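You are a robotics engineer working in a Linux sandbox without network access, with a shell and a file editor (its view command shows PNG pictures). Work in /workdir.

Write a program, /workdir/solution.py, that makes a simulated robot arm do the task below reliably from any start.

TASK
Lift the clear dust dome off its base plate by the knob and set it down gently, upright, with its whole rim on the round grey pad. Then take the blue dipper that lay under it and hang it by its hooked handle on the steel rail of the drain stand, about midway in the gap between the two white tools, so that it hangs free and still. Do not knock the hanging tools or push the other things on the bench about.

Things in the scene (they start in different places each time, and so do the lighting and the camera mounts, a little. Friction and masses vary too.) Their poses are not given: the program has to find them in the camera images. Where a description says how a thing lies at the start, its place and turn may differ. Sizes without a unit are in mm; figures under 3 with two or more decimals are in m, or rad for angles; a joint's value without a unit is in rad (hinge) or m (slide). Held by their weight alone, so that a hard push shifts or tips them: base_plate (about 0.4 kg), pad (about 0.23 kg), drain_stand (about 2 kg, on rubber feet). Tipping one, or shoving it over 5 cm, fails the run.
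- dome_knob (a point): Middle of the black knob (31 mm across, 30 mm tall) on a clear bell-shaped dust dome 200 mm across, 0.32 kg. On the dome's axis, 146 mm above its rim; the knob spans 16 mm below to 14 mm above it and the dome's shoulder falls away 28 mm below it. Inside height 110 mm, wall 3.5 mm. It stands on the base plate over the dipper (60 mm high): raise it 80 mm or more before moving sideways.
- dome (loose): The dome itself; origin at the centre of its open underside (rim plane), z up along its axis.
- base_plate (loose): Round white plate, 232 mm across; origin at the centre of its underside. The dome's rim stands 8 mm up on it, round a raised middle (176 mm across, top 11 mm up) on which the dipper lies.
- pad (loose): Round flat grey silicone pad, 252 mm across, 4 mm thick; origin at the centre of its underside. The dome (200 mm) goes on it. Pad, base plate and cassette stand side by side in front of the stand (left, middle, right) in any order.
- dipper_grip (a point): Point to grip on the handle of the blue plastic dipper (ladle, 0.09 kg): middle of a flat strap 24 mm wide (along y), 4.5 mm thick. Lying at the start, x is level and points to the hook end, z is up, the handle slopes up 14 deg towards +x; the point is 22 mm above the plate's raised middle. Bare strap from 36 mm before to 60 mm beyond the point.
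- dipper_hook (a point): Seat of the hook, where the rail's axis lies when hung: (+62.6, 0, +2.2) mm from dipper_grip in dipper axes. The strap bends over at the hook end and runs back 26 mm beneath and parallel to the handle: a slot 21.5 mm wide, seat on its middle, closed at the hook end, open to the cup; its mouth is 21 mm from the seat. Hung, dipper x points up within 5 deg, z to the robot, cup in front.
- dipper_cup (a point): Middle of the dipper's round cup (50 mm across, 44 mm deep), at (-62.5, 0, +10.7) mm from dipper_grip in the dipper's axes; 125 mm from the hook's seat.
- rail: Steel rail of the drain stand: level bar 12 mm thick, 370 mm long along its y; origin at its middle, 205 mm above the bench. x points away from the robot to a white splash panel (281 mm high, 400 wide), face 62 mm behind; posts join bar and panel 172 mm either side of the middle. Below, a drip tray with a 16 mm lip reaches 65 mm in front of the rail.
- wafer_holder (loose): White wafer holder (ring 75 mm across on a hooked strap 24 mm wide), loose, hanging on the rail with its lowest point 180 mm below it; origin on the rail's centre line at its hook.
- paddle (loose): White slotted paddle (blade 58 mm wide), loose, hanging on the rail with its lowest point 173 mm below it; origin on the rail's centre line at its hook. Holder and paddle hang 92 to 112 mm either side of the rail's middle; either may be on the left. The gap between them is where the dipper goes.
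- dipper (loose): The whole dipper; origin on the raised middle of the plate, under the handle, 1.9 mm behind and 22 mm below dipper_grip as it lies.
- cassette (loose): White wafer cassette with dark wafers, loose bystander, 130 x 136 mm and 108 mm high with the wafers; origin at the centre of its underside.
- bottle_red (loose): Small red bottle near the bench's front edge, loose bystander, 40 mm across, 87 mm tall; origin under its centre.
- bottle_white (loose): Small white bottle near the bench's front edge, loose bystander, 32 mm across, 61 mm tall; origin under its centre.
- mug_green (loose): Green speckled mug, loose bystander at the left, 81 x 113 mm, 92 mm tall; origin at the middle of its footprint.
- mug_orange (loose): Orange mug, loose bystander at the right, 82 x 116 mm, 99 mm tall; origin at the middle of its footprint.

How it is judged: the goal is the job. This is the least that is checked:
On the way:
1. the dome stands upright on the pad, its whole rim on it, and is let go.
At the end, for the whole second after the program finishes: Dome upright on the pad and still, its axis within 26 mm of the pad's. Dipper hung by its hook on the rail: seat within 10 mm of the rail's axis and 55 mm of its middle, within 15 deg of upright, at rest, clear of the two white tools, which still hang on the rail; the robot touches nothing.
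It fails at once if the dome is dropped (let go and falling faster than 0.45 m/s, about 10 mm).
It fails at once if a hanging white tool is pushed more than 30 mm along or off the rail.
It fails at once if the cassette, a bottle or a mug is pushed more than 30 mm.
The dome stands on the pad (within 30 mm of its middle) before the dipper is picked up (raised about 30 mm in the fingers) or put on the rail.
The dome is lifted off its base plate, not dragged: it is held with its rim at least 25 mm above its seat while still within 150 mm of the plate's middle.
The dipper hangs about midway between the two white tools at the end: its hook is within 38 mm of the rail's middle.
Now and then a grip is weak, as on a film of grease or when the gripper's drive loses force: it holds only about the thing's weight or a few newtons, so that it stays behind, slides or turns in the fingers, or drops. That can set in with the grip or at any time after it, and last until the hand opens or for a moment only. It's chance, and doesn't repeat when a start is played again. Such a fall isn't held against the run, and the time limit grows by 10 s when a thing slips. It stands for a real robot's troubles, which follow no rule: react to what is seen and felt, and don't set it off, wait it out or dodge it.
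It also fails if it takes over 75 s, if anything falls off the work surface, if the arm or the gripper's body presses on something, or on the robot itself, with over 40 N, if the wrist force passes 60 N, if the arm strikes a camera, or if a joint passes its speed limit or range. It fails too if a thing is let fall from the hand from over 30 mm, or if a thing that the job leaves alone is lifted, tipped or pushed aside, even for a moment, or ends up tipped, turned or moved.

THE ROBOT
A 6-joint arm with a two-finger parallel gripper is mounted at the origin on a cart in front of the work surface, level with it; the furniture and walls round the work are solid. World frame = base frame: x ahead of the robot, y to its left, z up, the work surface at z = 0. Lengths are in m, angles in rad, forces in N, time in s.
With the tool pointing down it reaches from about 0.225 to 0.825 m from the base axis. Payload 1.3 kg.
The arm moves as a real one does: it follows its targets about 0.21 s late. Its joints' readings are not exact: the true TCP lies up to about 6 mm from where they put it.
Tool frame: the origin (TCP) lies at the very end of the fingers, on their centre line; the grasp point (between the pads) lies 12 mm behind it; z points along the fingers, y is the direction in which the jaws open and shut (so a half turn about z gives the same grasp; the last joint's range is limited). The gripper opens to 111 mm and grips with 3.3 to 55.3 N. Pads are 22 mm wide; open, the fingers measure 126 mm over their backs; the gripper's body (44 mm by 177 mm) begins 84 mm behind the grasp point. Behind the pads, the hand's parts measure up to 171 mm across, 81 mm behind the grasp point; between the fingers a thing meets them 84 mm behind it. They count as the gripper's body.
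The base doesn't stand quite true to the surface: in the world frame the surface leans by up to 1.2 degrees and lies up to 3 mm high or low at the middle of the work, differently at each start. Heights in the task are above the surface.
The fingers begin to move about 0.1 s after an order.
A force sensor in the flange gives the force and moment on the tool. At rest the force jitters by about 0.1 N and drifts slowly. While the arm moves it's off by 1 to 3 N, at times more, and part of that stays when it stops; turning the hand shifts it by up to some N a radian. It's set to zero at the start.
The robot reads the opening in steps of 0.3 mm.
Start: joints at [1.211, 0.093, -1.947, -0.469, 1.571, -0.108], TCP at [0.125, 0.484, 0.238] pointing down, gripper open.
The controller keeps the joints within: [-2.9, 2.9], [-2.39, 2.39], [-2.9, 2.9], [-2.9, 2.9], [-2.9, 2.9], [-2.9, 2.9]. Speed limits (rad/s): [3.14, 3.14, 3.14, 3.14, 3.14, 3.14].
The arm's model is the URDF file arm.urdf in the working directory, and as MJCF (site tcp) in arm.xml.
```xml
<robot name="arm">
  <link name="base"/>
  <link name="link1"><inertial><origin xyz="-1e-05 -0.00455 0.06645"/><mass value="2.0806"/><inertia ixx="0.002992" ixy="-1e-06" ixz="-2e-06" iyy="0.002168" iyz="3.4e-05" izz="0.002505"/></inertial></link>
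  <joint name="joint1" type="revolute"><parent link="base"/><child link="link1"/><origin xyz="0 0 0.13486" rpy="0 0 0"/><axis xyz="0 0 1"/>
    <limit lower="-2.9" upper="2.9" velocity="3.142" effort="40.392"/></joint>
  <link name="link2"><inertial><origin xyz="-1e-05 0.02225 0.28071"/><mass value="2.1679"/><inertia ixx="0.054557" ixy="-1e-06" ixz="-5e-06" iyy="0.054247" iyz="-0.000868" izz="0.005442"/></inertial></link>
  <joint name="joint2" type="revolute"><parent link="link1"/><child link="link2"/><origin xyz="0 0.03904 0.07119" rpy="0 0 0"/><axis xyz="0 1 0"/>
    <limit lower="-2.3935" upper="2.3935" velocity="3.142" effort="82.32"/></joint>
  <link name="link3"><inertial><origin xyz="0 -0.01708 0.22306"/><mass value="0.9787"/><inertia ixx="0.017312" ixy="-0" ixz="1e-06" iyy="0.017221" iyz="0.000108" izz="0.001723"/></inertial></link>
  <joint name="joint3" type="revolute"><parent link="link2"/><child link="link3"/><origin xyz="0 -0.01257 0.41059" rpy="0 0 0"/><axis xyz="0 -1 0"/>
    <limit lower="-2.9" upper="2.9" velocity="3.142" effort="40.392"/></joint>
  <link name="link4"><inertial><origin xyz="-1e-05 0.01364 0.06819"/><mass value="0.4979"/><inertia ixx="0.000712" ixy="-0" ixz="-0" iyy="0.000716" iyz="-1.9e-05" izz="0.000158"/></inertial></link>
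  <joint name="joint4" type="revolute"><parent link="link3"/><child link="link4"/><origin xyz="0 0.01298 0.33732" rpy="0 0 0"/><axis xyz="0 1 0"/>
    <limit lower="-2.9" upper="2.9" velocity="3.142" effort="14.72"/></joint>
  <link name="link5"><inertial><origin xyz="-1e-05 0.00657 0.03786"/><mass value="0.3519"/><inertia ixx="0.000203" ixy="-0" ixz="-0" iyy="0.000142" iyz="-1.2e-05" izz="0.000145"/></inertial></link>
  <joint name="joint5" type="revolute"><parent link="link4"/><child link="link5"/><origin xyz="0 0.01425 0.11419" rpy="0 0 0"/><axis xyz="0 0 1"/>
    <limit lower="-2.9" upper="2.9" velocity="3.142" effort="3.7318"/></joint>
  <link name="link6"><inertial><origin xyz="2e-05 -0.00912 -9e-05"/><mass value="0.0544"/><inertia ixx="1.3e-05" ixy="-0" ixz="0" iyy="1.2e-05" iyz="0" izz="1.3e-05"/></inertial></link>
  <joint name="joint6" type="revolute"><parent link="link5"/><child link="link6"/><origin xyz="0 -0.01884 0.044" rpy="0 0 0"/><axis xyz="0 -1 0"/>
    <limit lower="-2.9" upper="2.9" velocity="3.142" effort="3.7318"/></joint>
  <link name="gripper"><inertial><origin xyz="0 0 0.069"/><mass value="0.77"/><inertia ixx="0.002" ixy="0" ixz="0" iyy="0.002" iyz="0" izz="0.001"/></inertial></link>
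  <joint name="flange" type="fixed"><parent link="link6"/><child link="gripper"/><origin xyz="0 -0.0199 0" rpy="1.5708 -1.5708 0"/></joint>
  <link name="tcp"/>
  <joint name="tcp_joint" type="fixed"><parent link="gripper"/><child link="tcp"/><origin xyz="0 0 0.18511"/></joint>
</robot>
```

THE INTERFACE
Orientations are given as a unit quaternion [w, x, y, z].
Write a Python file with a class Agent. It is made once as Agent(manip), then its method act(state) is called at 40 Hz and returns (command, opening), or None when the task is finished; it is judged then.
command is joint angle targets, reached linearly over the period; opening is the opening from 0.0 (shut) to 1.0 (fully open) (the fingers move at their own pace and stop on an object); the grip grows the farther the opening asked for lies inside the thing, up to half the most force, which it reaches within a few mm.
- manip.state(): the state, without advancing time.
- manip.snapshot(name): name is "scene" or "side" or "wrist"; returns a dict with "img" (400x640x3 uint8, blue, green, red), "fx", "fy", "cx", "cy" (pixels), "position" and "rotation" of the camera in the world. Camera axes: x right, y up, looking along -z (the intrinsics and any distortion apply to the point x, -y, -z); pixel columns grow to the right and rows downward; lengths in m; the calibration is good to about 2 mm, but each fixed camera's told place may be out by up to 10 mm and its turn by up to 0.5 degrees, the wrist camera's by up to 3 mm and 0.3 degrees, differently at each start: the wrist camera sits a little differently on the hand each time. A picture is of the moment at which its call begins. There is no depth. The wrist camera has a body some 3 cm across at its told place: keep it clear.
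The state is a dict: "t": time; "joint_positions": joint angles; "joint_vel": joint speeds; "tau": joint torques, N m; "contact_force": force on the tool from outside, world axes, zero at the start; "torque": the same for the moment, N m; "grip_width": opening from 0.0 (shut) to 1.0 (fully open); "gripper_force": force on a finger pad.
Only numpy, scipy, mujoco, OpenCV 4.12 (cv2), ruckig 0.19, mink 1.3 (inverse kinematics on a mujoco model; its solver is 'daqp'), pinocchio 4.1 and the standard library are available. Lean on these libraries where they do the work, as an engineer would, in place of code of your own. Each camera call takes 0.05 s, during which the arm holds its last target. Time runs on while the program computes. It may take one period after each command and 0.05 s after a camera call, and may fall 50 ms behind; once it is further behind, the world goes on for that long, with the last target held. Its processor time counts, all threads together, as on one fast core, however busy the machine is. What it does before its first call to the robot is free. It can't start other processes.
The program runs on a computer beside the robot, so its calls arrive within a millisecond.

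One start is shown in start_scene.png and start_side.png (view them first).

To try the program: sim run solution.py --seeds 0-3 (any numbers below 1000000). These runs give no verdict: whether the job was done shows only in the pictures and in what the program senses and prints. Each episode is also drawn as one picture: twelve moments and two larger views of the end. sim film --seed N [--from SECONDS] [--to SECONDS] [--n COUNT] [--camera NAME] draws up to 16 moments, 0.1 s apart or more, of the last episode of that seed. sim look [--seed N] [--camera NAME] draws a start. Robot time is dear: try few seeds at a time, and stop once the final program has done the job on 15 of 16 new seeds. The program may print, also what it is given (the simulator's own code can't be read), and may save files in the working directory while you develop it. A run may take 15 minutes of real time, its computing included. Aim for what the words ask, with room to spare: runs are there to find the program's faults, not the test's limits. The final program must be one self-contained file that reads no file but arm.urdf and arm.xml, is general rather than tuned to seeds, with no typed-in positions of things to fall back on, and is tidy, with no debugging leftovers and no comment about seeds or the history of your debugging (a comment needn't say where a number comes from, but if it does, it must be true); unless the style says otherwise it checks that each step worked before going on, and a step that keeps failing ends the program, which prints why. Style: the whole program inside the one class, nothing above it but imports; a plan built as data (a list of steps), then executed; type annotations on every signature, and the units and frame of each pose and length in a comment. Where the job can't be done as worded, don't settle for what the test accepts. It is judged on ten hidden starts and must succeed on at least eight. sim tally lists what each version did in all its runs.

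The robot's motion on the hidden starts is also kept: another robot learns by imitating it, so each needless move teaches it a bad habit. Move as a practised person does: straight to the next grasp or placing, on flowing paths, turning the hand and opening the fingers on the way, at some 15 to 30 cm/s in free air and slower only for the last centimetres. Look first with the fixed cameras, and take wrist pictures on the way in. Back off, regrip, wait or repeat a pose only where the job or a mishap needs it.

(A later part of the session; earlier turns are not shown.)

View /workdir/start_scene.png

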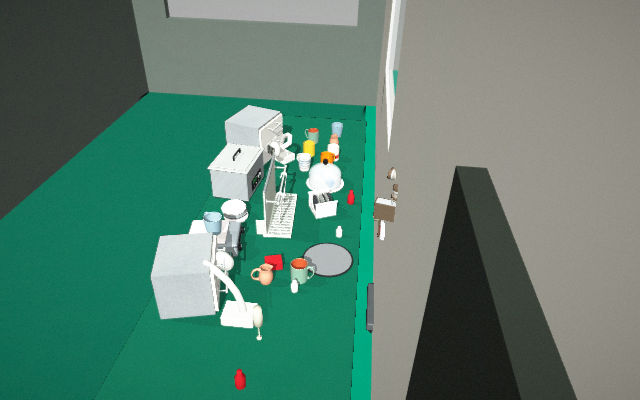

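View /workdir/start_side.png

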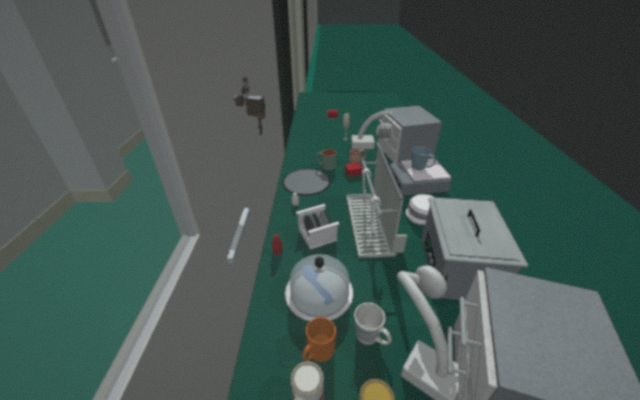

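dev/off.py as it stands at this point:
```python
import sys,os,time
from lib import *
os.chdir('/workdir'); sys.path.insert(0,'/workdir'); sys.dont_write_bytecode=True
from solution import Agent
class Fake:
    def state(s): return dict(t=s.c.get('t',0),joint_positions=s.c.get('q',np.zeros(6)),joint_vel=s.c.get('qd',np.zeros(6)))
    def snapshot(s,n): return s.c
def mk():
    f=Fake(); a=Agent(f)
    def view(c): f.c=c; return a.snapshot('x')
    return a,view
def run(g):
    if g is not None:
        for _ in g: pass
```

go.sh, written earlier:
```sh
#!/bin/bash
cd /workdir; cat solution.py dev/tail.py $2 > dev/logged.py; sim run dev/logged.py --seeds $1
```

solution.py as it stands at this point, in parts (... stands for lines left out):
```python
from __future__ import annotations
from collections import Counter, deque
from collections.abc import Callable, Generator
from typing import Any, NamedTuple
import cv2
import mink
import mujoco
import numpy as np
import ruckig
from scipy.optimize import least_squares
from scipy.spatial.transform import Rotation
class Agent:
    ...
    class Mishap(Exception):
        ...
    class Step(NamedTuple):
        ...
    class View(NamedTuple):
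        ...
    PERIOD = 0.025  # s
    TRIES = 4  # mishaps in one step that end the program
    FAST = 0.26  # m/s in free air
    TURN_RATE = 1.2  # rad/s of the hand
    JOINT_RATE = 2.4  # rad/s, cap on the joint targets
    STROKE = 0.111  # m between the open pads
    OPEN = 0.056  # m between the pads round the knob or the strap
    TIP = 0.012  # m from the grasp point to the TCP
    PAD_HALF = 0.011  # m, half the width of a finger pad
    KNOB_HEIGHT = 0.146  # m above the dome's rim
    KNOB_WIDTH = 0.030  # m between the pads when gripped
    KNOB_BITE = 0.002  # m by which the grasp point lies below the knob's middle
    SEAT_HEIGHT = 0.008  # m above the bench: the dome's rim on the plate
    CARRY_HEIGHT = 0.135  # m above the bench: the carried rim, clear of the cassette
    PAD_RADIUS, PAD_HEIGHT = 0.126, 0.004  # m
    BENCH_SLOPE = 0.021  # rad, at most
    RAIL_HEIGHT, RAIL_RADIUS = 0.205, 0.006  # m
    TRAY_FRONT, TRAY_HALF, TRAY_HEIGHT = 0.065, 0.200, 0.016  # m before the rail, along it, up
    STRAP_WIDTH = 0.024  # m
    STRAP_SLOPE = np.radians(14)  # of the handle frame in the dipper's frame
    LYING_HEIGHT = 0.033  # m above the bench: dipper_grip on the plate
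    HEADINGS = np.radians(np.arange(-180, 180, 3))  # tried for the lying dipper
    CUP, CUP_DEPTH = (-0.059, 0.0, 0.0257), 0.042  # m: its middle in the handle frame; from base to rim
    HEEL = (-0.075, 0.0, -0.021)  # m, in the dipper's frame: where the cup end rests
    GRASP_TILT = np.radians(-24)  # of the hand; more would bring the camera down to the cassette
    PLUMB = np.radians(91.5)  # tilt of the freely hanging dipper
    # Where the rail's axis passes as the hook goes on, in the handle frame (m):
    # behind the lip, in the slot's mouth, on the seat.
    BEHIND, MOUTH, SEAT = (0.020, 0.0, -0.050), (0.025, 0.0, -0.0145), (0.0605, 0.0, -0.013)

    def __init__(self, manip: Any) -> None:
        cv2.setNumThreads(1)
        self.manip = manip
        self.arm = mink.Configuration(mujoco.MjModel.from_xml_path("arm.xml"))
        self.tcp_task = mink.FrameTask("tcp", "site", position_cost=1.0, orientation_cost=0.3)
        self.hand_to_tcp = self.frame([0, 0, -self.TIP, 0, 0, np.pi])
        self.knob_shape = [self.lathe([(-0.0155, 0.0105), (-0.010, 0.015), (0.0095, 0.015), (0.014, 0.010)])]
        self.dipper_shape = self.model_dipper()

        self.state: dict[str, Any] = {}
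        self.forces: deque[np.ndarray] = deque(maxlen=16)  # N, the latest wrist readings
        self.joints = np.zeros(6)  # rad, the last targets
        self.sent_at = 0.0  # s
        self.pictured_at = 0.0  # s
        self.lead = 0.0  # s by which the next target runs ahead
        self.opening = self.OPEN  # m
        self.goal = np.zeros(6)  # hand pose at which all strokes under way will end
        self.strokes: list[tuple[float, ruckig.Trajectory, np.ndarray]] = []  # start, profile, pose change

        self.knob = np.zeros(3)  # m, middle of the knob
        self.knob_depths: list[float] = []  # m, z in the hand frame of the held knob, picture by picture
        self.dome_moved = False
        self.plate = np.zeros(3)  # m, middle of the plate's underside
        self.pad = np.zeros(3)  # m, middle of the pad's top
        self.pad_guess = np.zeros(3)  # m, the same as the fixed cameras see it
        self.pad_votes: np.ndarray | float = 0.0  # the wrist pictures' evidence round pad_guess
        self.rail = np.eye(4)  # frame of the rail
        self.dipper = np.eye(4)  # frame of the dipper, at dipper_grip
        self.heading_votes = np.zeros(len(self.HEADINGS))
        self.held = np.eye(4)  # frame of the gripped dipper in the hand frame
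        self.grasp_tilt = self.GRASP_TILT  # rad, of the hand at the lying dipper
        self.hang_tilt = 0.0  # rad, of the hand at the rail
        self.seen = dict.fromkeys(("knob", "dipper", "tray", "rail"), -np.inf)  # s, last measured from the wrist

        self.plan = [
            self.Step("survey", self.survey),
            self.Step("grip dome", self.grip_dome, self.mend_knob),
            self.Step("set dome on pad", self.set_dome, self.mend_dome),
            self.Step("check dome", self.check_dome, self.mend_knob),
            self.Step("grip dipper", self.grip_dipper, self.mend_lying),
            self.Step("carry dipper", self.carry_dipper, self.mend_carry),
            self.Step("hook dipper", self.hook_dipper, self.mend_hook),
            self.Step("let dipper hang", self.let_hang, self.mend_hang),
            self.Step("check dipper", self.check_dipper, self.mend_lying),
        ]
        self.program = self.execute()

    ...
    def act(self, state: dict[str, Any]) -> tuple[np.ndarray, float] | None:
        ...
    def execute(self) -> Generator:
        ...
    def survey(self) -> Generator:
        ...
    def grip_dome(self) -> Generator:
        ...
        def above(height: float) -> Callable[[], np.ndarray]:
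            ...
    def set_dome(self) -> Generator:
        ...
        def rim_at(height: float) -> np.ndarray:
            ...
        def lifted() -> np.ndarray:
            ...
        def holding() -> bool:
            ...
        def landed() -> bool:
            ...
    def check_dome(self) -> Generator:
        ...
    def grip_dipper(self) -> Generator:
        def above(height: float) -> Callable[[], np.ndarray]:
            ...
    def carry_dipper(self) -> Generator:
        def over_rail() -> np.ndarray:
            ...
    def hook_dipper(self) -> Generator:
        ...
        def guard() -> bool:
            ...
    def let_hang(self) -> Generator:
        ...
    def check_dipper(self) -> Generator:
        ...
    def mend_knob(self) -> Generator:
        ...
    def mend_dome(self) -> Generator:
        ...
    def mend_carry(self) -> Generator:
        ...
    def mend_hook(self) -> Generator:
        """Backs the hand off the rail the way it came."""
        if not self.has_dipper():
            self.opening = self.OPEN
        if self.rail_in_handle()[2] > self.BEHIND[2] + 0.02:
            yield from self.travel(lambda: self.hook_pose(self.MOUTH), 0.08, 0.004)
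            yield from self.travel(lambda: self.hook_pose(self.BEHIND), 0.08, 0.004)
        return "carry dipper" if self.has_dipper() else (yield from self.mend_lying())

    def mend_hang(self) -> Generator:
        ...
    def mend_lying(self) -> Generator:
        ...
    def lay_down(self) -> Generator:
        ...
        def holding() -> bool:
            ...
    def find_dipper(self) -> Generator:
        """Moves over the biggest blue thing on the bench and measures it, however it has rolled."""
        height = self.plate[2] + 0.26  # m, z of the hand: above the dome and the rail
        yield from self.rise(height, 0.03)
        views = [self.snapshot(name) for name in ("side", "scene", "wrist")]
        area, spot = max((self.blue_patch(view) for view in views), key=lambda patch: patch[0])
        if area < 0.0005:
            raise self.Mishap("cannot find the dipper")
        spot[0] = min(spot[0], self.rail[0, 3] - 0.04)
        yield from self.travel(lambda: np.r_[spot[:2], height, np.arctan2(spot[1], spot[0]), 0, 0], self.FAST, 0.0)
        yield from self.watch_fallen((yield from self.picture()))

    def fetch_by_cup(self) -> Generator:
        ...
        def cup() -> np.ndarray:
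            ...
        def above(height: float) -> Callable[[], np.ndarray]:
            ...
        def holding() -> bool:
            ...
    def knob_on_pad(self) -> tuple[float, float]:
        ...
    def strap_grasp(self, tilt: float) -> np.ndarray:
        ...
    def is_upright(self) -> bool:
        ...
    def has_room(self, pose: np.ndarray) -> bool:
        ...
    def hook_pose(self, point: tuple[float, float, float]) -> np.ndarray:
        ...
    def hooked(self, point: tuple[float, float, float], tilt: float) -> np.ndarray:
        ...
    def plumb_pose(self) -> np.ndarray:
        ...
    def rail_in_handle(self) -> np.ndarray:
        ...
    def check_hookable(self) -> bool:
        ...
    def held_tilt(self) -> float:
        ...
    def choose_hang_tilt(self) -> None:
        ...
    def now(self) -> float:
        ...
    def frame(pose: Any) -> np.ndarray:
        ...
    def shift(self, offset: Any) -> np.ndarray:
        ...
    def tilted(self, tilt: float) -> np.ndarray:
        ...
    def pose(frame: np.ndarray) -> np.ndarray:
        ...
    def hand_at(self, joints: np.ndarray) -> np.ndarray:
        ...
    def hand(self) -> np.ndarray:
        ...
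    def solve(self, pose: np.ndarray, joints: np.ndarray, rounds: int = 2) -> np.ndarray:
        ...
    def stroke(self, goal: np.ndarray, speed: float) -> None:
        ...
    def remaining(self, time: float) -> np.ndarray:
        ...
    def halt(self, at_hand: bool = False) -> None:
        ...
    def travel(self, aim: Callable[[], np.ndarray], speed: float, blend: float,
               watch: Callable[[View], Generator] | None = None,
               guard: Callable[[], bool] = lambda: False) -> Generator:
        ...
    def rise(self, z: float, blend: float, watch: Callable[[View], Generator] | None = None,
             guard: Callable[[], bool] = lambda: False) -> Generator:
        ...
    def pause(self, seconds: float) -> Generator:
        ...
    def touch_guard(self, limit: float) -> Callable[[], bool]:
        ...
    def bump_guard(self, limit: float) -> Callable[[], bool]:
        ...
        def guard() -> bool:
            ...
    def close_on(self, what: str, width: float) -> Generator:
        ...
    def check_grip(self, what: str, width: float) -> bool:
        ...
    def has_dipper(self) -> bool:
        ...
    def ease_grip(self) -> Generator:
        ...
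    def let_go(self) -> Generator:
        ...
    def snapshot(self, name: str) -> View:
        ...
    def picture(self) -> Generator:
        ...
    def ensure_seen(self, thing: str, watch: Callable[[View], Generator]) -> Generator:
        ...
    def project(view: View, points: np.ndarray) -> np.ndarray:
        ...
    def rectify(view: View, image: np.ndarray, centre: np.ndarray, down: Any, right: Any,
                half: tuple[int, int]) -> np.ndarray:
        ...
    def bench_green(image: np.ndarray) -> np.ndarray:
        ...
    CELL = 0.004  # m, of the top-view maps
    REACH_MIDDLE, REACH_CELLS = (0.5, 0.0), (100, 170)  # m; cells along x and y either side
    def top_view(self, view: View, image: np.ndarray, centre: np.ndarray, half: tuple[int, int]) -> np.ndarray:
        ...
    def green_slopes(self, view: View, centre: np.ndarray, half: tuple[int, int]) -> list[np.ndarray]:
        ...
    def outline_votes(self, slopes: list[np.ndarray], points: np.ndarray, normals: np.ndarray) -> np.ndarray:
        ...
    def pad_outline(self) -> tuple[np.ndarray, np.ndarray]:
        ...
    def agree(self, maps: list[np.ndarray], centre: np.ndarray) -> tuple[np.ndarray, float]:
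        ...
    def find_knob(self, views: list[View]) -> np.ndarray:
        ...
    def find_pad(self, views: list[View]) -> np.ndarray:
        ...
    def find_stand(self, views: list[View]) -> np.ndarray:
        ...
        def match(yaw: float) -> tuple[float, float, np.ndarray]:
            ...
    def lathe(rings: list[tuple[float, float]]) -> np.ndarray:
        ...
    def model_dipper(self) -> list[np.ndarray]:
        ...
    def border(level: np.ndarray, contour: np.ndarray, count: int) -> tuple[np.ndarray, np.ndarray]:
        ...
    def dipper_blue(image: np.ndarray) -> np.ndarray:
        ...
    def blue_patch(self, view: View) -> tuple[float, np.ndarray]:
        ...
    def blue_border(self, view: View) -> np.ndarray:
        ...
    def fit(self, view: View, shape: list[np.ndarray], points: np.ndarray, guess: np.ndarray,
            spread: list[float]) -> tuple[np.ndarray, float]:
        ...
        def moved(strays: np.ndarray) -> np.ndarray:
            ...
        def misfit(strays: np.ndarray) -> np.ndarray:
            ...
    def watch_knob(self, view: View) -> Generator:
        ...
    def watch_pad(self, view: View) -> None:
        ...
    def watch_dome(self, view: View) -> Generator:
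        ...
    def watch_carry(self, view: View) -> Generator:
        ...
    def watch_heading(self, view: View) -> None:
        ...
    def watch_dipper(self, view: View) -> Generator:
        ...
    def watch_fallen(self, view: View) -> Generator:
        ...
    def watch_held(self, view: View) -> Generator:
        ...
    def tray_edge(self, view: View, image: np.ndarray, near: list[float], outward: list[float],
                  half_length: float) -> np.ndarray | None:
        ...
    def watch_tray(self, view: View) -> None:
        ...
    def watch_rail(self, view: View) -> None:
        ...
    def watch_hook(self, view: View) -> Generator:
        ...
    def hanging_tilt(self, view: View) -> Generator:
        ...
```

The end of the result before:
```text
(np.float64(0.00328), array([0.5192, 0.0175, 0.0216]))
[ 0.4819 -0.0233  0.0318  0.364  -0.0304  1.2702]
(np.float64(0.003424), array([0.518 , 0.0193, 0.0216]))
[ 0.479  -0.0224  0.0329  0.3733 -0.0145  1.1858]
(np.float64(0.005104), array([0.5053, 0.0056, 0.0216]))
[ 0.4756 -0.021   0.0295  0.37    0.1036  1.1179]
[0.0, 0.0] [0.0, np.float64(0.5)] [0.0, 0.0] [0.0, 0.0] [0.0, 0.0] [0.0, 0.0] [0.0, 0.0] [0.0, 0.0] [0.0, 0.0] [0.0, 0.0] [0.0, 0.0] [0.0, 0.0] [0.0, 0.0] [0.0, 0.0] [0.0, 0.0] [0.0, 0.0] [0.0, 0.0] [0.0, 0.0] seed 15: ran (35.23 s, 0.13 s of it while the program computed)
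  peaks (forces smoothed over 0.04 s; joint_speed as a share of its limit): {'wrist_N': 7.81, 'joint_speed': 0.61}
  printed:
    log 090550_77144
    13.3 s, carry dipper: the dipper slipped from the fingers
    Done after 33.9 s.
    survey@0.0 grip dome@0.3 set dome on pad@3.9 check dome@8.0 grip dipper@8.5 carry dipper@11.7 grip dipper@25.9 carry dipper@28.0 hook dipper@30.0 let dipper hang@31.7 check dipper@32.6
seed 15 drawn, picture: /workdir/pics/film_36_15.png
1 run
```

```bash
cd /workdir; sim film --seed 15 --from 13.5 --to 28.5 --n 16 --camera side; cd dev;  python3 rep.py 090550 13 28 >/dev/null
```

View /workdir/dev/o.png

View /workdir/dev/o2.png

```text
picture: /workdir/pics/part_2_15.png
```

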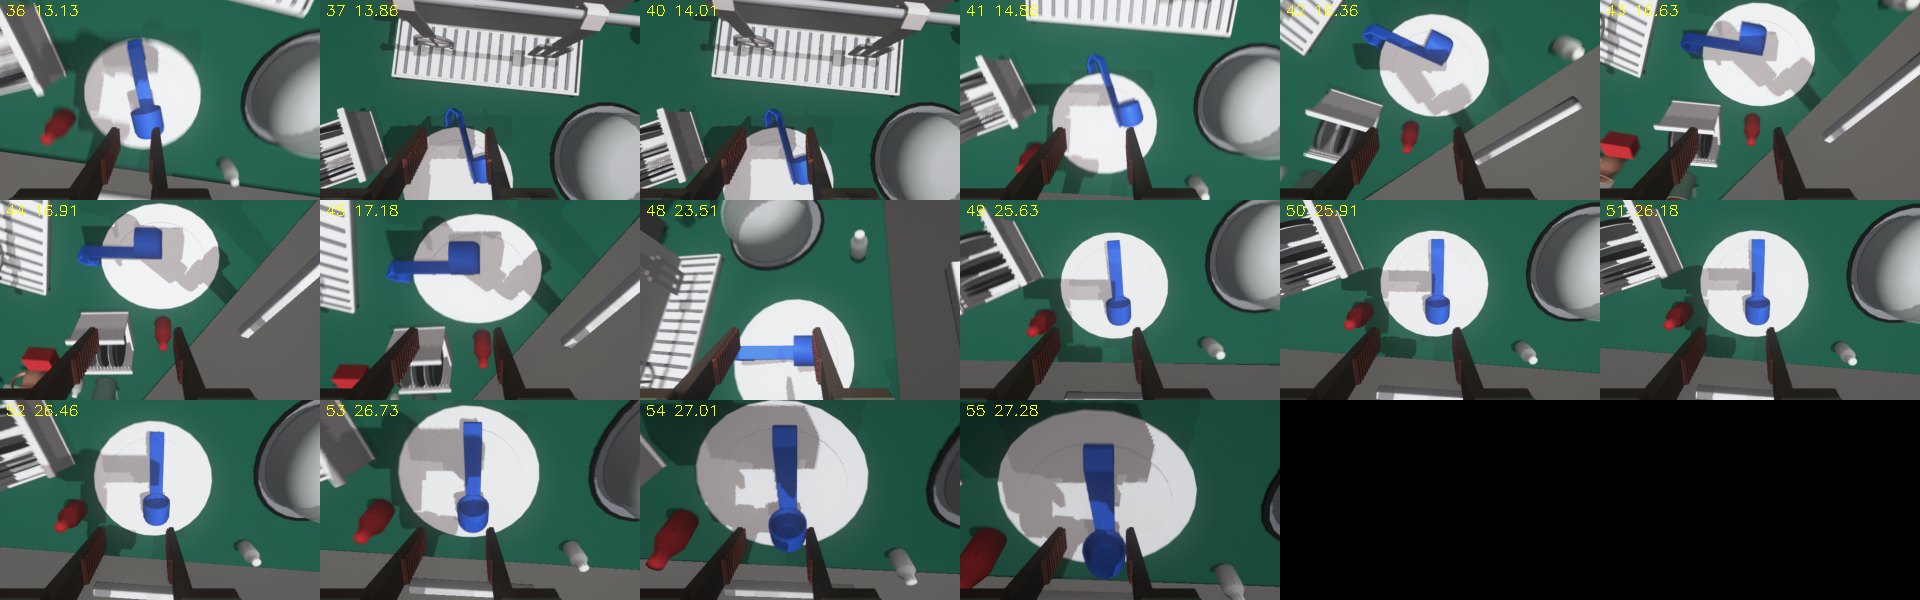

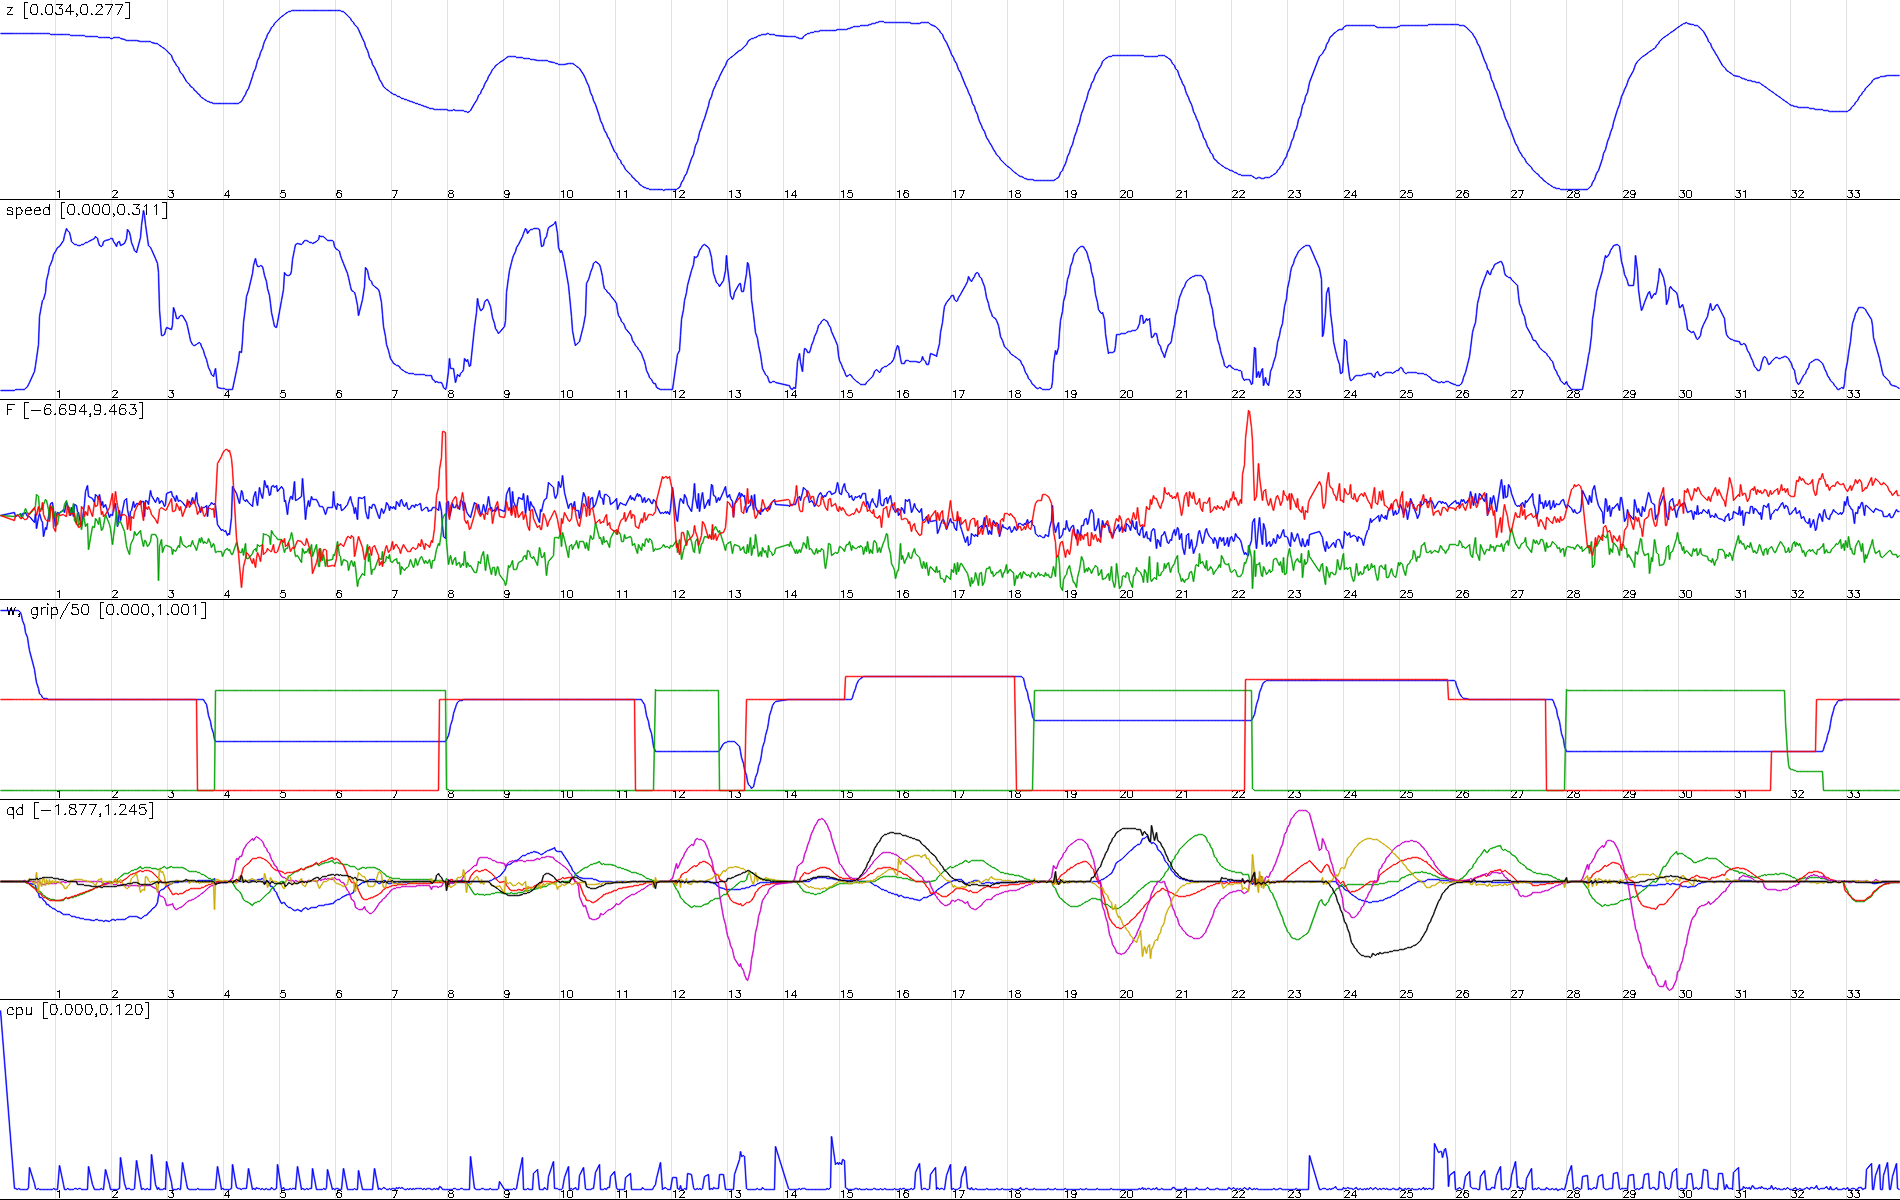

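```bash
cd /workdir/dev; sed -i 's/yield from self.rise(height, 0.03)/yield from self.rise(height, 0.005)/' ../solution.py; cat > mock.py <<'E'
from off import *
from collections import deque
import io,contextlib
from multiprocessing import Pool
class World:
    def __init__(s): s.t=0; s.q=np.array([1.211,0.093,-1.947,-0.469,1.571,-0.108]); s.buf=deque([s.q]*4,maxlen=4); s.w=.111; s.qd=np.zeros(6); s.obj=0; s.fz=0; s.o=deque([.111]*4,maxlen=4)
    def state(s): return dict(t=s.t,joint_positions=s.q,joint_vel=s.qd,contact_force=np.array([0,0,s.fz]),grip_width=s.w/.111,gripper_force=float(np.clip((s.obj-s.o[0])*27000,0,27)) if s.w<=s.obj+1e-6 else 0)
    def step(s,c,o):
        s.buf.append(c); s.qd=(s.buf[0]-s.q)/.135; s.q=s.q+s.qd*.025; s.t+=.025; s.o.append(o*.111); s.w=max(s.obj,s.w+np.clip(s.o[0]-s.w,-.004,.004))
def nop(s,v=None):
    for k in s.seen: s.seen[k]=s.now()
    yield
class A(Agent):
    watch_dome=watch_carry=watch_dipper=watch_held=watch_hook=nop
    def watch_knob(s,v): s.knob=s.pad+[0,0,.146]; yield from nop(s)
    def survey(s): yield
    def snapshot(s,n): return None
    def hanging_tilt(s,v): yield; return 1.6
def seg(a,b,n=8): return np.linspace(a,b,n)
def one(seed):
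    r=np.random.default_rng(seed)
    while True:
        rail=[r.uniform(.645,.715),r.uniform(-.13,.13),.205,r.uniform(-.12,.12),0,0]; F=Agent.frame(rail); o=r.permutation(3)
        slot=lambda i:np.array([r.uniform(.37,.57),r.uniform(-.13,.1) if i==1 else (1-i)*r.uniform(.19,.43),0]); pl,pd=slot(o[0]),slot(o[1])
        def gap(p): x,y=(np.linalg.inv(F)@np.r_[p,1])[:2]; return np.hypot(max(-.065-x,0),max(abs(y)-.2,0))
        if gap(pl)>.116+.02 and gap(pd)>.126+.02 and np.linalg.norm(pl-pd)>.265: break
    w=World(); a=A(w); a.rail=F; a.plate=pl; a.knob=pl+[0,0,.154]; a.pad=pd+[0,0,.004]; hd=r.uniform(-1.7,1.7); a.dipper=a.frame([*pl[:2],.033,hd,0,0])
    step=['']
    def wrap(st):
        def run(): step[0]=st.name; yield from st.run()
        return st._replace(run=run)
    a.plan=[wrap(x) for x in a.plan]; res={}
    def put(k,v): res[k]=min(res.get(k,(9,))[0:2],(float(np.min(v)),step[0]))
    Fi=np.linalg.inv(F); an=np.linspace(0,6.28,24); circ=np.c_[np.cos(an),np.sin(an),0*an]
    body=np.array([(x,y,z) for x in(-.022,.022) for y in np.linspace(-.0885,.0885,9) for z in(.084,.11,.14,.17)]); dip=np.vstack(a.dipper_shape)
    def ddome(P,c):
        rr=np.hypot(*(P[:,:2]-c[:2]).T); z=P[:,2]-c[2]
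        return np.minimum(np.hypot(np.maximum(rr-.055,0),np.maximum(z-.073,0))-.045,np.hypot(np.maximum(rr-.0155,0),np.maximum(z-.16,0)))
    def dstand(P,tools=True):
        x,y,z=(P@Fi[:3,:3].T+Fi[:3,3]).T; y=abs(y); box=lambda a,b,c:np.sqrt(np.maximum(a,0)**2+np.maximum(b,0)**2+np.maximum(c,0)**2)
        D=[box(.062-x,y-.2,z-.076),box(abs(x)-.016,abs(y-.102)-.022,z-.013),box(abs(x)-.006,abs(y-.102)-.048,z+.1)]
        if tools: D.append(np.sqrt(x*x+z*z+np.maximum(y-.19,0)**2)-.007)
        return np.min(D,0)
    lamp=np.vstack([seg([.711,-.437,.224],[.808,-.398,.155]),seg([.711,-.437,.224],[.75,-.6,.08])]); lr=np.r_[[.02]*6,.05,.05,[.02]*8]
    out=io.StringIO()
    with contextlib.redirect_stdout(out):
      while w.t<60:
        c=a.act(w.state())
        if c is None: break
        s=step[0]; w.obj=.03 if 'dome' in s else .024; w.step(*c); H=a.hand_at(w.q); X=a.arm.data.xpos; T=lambda P,H=H:np.atleast_2d(P)@H[:3,:3].T+H[:3,3]
        w.fz=10 if s=='set dome on pad' and H[2,3]<.148 and np.linalg.norm(H[:2,3]-pd[:2])<.02 else 0
        ax=a.arm.data.xaxis[3]*.05
        G={'cam':(T([.085,-.019,.153]),.018),'body':(T(body),0),'arm':(np.vstack([seg(X[3],X[4],14),seg(X[4],X[5]),seg(X[4]-ax,X[4]+ax),T(seg([0,0,.17],[0,0,.25]))]),.027)}
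        fing=T([(x,y*(w.w/2+k),z) for x in(-.011,.011) for y in(-1,1) for k in(0,.008) for z in(-.012,0,.02,.05)])
        if s in('carry dipper','hook dipper'): G['dipper']=(T(dip,H@a.held),0)
        if s=='set dome on pad': G['dome']=(T(np.vstack([circ*rr+[0,0,z-.144] for rr,z in((.1,0),(.1,.07),(.085,.1),(.05,.118))])),0)
        G['fingers']=(fing,0)
        for k,(P,rad) in G.items():
            put(k+'-stand',dstand(P,not(k=='dipper' and s=='hook dipper'))-rad); put(k+'-lamp',np.linalg.norm(P[:,None]-lamp,axis=2)-lr-rad)
            if 'dipper' in s: put(k+'-dome',ddome(P,a.pad)-rad)
            o_=(np.hypot(*(P[:,:2]-pl[:2]).T)>.125-rad)&((P@Fi[0,:3]+Fi[0,3]<-.075-rad)|(abs(P@Fi[1,:3]+Fi[1,3])>.21))&((np.hypot(*(P[:,:2]-pd[:2]).T)>.13)|(k!='dome'))
            if o_.any(): put(k+'-level',P[o_,2]-rad-.108)
        put('joint range',np.array([2.9,2.39,2.9,2.9,2.9,2.9])-abs(w.q)); put('joint speed',3.14-abs(w.qd))
    return res,(seed,pl[:2].round(2),pd[:2].round(2),np.round(rail,2)[[0,1,3]],round(np.degrees(hd)),round(np.degrees(a.hang_tilt))),out.getvalue()
if __name__=='__main__':
    R=Pool(4).map(one,range(int(sys.argv[1])))
    print([x[2] for x in R if not x[2].startswith('Done')][:3])
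    for k in sorted(R[0][0]):
        v=sorted((x[0][k],i) for i,x in enumerate(R) if k in x[0]); print(f'{k:14}',np.round([v[0][0][0],v[len(v)//50][0][0],v[len(v)//10][0][0]],3),v[0][0][1],*R[v[0][1]][1])
E
time OMP_NUM_THREADS=1 OPENBLAS_NUM_THREADS=1 python3 mock.py 240
```

```text
[]
arm-dome       [0.017 0.018 0.023] let dipper hang 73 [ 0.38 -0.4 ] [0.4  0.06] [ 0.68 -0.05 -0.06] 43 44
arm-lamp       [0.019 0.071 0.14 ] carry dipper 199 [ 0.56 -0.39] [0.41 0.43] [0.67 0.12 0.1 ] -25 46
arm-level      [0.042 0.042 0.042] check dipper 138 [0.45 0.42] [ 0.38 -0.32] [0.67 0.08 0.06] -92 46
arm-stand      [0.077 0.092 0.094] carry dipper 191 [0.57 0.36] [ 0.5  -0.25] [0.68 0.02 0.07] -76 46
body-dome      [0.08 0.08 0.08] grip dipper 154 [0.54 0.3 ] [0.37 0.07] [ 0.71 -0.07 -0.02] 48 46
body-lamp      [0.029 0.043 0.113] carry dipper 176 [ 0.56 -0.36] [ 0.44 -0.01] [ 0.67  0.04 -0.07] -84 38
body-level     [0.074 0.074 0.074] carry dipper 80 [0.43 0.01] [0.43 0.32] [ 0.66  0.09 -0.05] 16 46
body-stand     [0.017 0.02  0.02 ] check dipper 152 [ 0.41 -0.28] [0.4  0.03] [ 0.65 -0.02 -0.05] 26 36
cam-dome       [0.044 0.086 0.147] carry dipper 120 [ 0.49 -0.  ] [0.48 0.28] [ 0.7  -0.12 -0.06] 93 46
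cam-lamp       [-0.004  0.03   0.103] grip dipper 199 [ 0.56 -0.39] [0.41 0.43] [0.67 0.12 0.1 ] -25 46
cam-level      [0.015 0.015 0.015] carry dipper 40 [ 0.47 -0.05] [0.49 0.37] [0.7  0.05 0.11] -76 46
cam-stand      [0.039 0.059 0.079] grip dipper 36 [0.51 0.31] [ 0.48 -0.4 ] [ 0.66 -0.03  0.09] -49 46
dipper-dome    [0.03  0.037 0.069] hook dipper 102 [0.55 0.23] [ 0.49 -0.12] [ 0.71 -0.09  0.02] 47 44
dipper-lamp    [0.067 0.102 0.172] carry dipper 199 [ 0.56 -0.39] [0.41 0.43] [0.67 0.12 0.1 ] -25 46
dipper-level   [-0.009 -0.009 -0.005] hook dipper 73 [ 0.38 -0.4 ] [0.4  0.06] [ 0.68 -0.05 -0.06] 43 44
dipper-stand   [0.037 0.041 0.042] carry dipper 106 [0.57 0.23] [ 0.43 -0.12] [ 0.67 -0.12  0.03] 42 40
dome-lamp      [0.038 0.052 0.1  ] set dome on pad 129 [ 0.57 -0.42] [ 0.39 -0.1 ] [ 0.65 -0.01  0.09] 80 40
dome-level     [0.026 0.026 0.026] set dome on pad 103 [0.38 0.06] [ 0.44 -0.24] [0.65 0.11 0.04] -18 46
dome-stand     [0.006 0.022 0.057] set dome on pad 61 [ 0.46 -0.43] [0.57 0.42] [0.67 0.07 0.04] -60 46
fingers-dome   [0.014 0.014 0.014] grip dipper 64 [ 0.42 -0.41] [0.38 0.  ] [ 0.65 -0.   -0.11] -4 38
fingers-lamp   [0.09  0.107 0.169] grip dipper 129 [ 0.57 -0.42] [ 0.39 -0.1 ] [ 0.65 -0.01  0.09] 80 40
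fingers-level  [0.026 0.026 0.026] set dome on pad 93 [ 0.4  -0.36] [0.53 0.34] [ 0.69 -0.05 -0.08] -22 46
fingers-stand  [0.014 0.014 0.014] hook dipper 112 [0.39 0.31] [ 0.54 -0.25] [0.65 0.09 0.07] -36 46
joint range    [0.364 0.447 0.472] carry dipper 47 [ 0.38 -0.  ] [0.39 0.37] [ 0.7   0.1  -0.07] 88 46
joint speed    [0.898 0.966 1.091] hook dipper 103 [0.38 0.06] [ 0.44 -0.24] [0.65 0.11 0.04] -18 46

real	0m54.268s
user	3m32.494s
sys	0m0.200s
```

```bash
cd /workdir/dev; sed -i 's/BEHIND, MOUTH, SEAT = (0.020, 0.0, -0.050)/BEHIND, MOUTH, SEAT = (0.012, 0.0, -0.048)/' ../solution.py
cat > inj_drop.py <<'E'

_Logged=Agent
class Agent(_Logged):
    """Dev only: slackens the fingers once."""
    def act(s,st):
        r=super().act(st)
        if r is None: return r
        if s._step==STEP and not hasattr(s,'_t0'): s._t0=st['t']+DELAY
        if hasattr(s,'_t0') and s._t0<st['t']<s._t0+DUR and r[1]==0: return r[0],W/.111
        return r
E
inj(){ (cat inj_drop.py; echo "STEP='$2';DELAY=$3;DUR=$4;W=$5") > inj.py; ./go.sh $1 dev/inj.py | grep -v "drawn\|^1 run"; }
inj 2 "carry dipper" 0.3 0.8 0.02396; inj 4 "carry dipper" 2.0 0.35 0.03; inj 6 "set dome on pad" 0.6 0.35 0.036
```

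```text
seed 2: ran (29.82 s, 0.14 s of it while the program computed)
  peaks (forces smoothed over 0.04 s; joint_speed as a share of its limit): {'wrist_N': 42.75, 'joint_speed': 0.5}
  printed:
    log 090958_26858
    18.5 s, carry dipper: cannot see the dipper
    23.3 s, carry dipper: the fingers do not open
    26.7 s, carry dipper: cannot see the fallen dipper
    28.5 s, carry dipper: cannot see the fallen dipper
    Giving up: 'carry dipper' keeps failing (cannot see the fallen dipper).
    survey@0.0 grip dome@0.3 set dome on pad@5.1 check dome@9.8 grip dipper@10.1 carry dipper@14.0
seed 4: ran (23.45 s, 0.12 s of it while the program computed)
  peaks (forces smoothed over 0.04 s; joint_speed as a share of its limit): {'wrist_N': 14.9, 'joint_speed': 0.58}
  printed:
    log 091142_64387
    18.8 s, carry dipper: cannot see the dipper
    20.9 s, carry dipper: the dipper lies where the hand cannot get at it
    21.5 s, carry dipper: the dipper lies where the hand cannot get at it
    22.1 s, carry dipper: the dipper lies where the hand cannot get at it
    Giving up: 'carry dipper' keeps failing (the dipper lies where the hand cannot get at it).
    survey@0.0 grip dome@0.2 set dome on pad@5.9 check dome@10.6 grip dipper@11.0 carry dipper@14.6
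seed 6: ran (27.52 s, 0.17 s of it while the program computed)
  peaks (forces smoothed over 0.04 s; joint_speed as a share of its limit): {'wrist_N': 10.0, 'joint_speed': 0.5}
  printed:
    log 091252_66354
    6.3 s, set dome on pad: the dome slipped from the fingers
    Done after 26.2 s.
    survey@0.0 grip dome@0.3 set dome on pad@5.1 grip dome@6.7 set dome on pad@8.4 check dome@14.2 grip dipper@14.6 carry dipper@19.3 hook dipper@21.8 let dipper hang@23.4 check dipper@24.4
```

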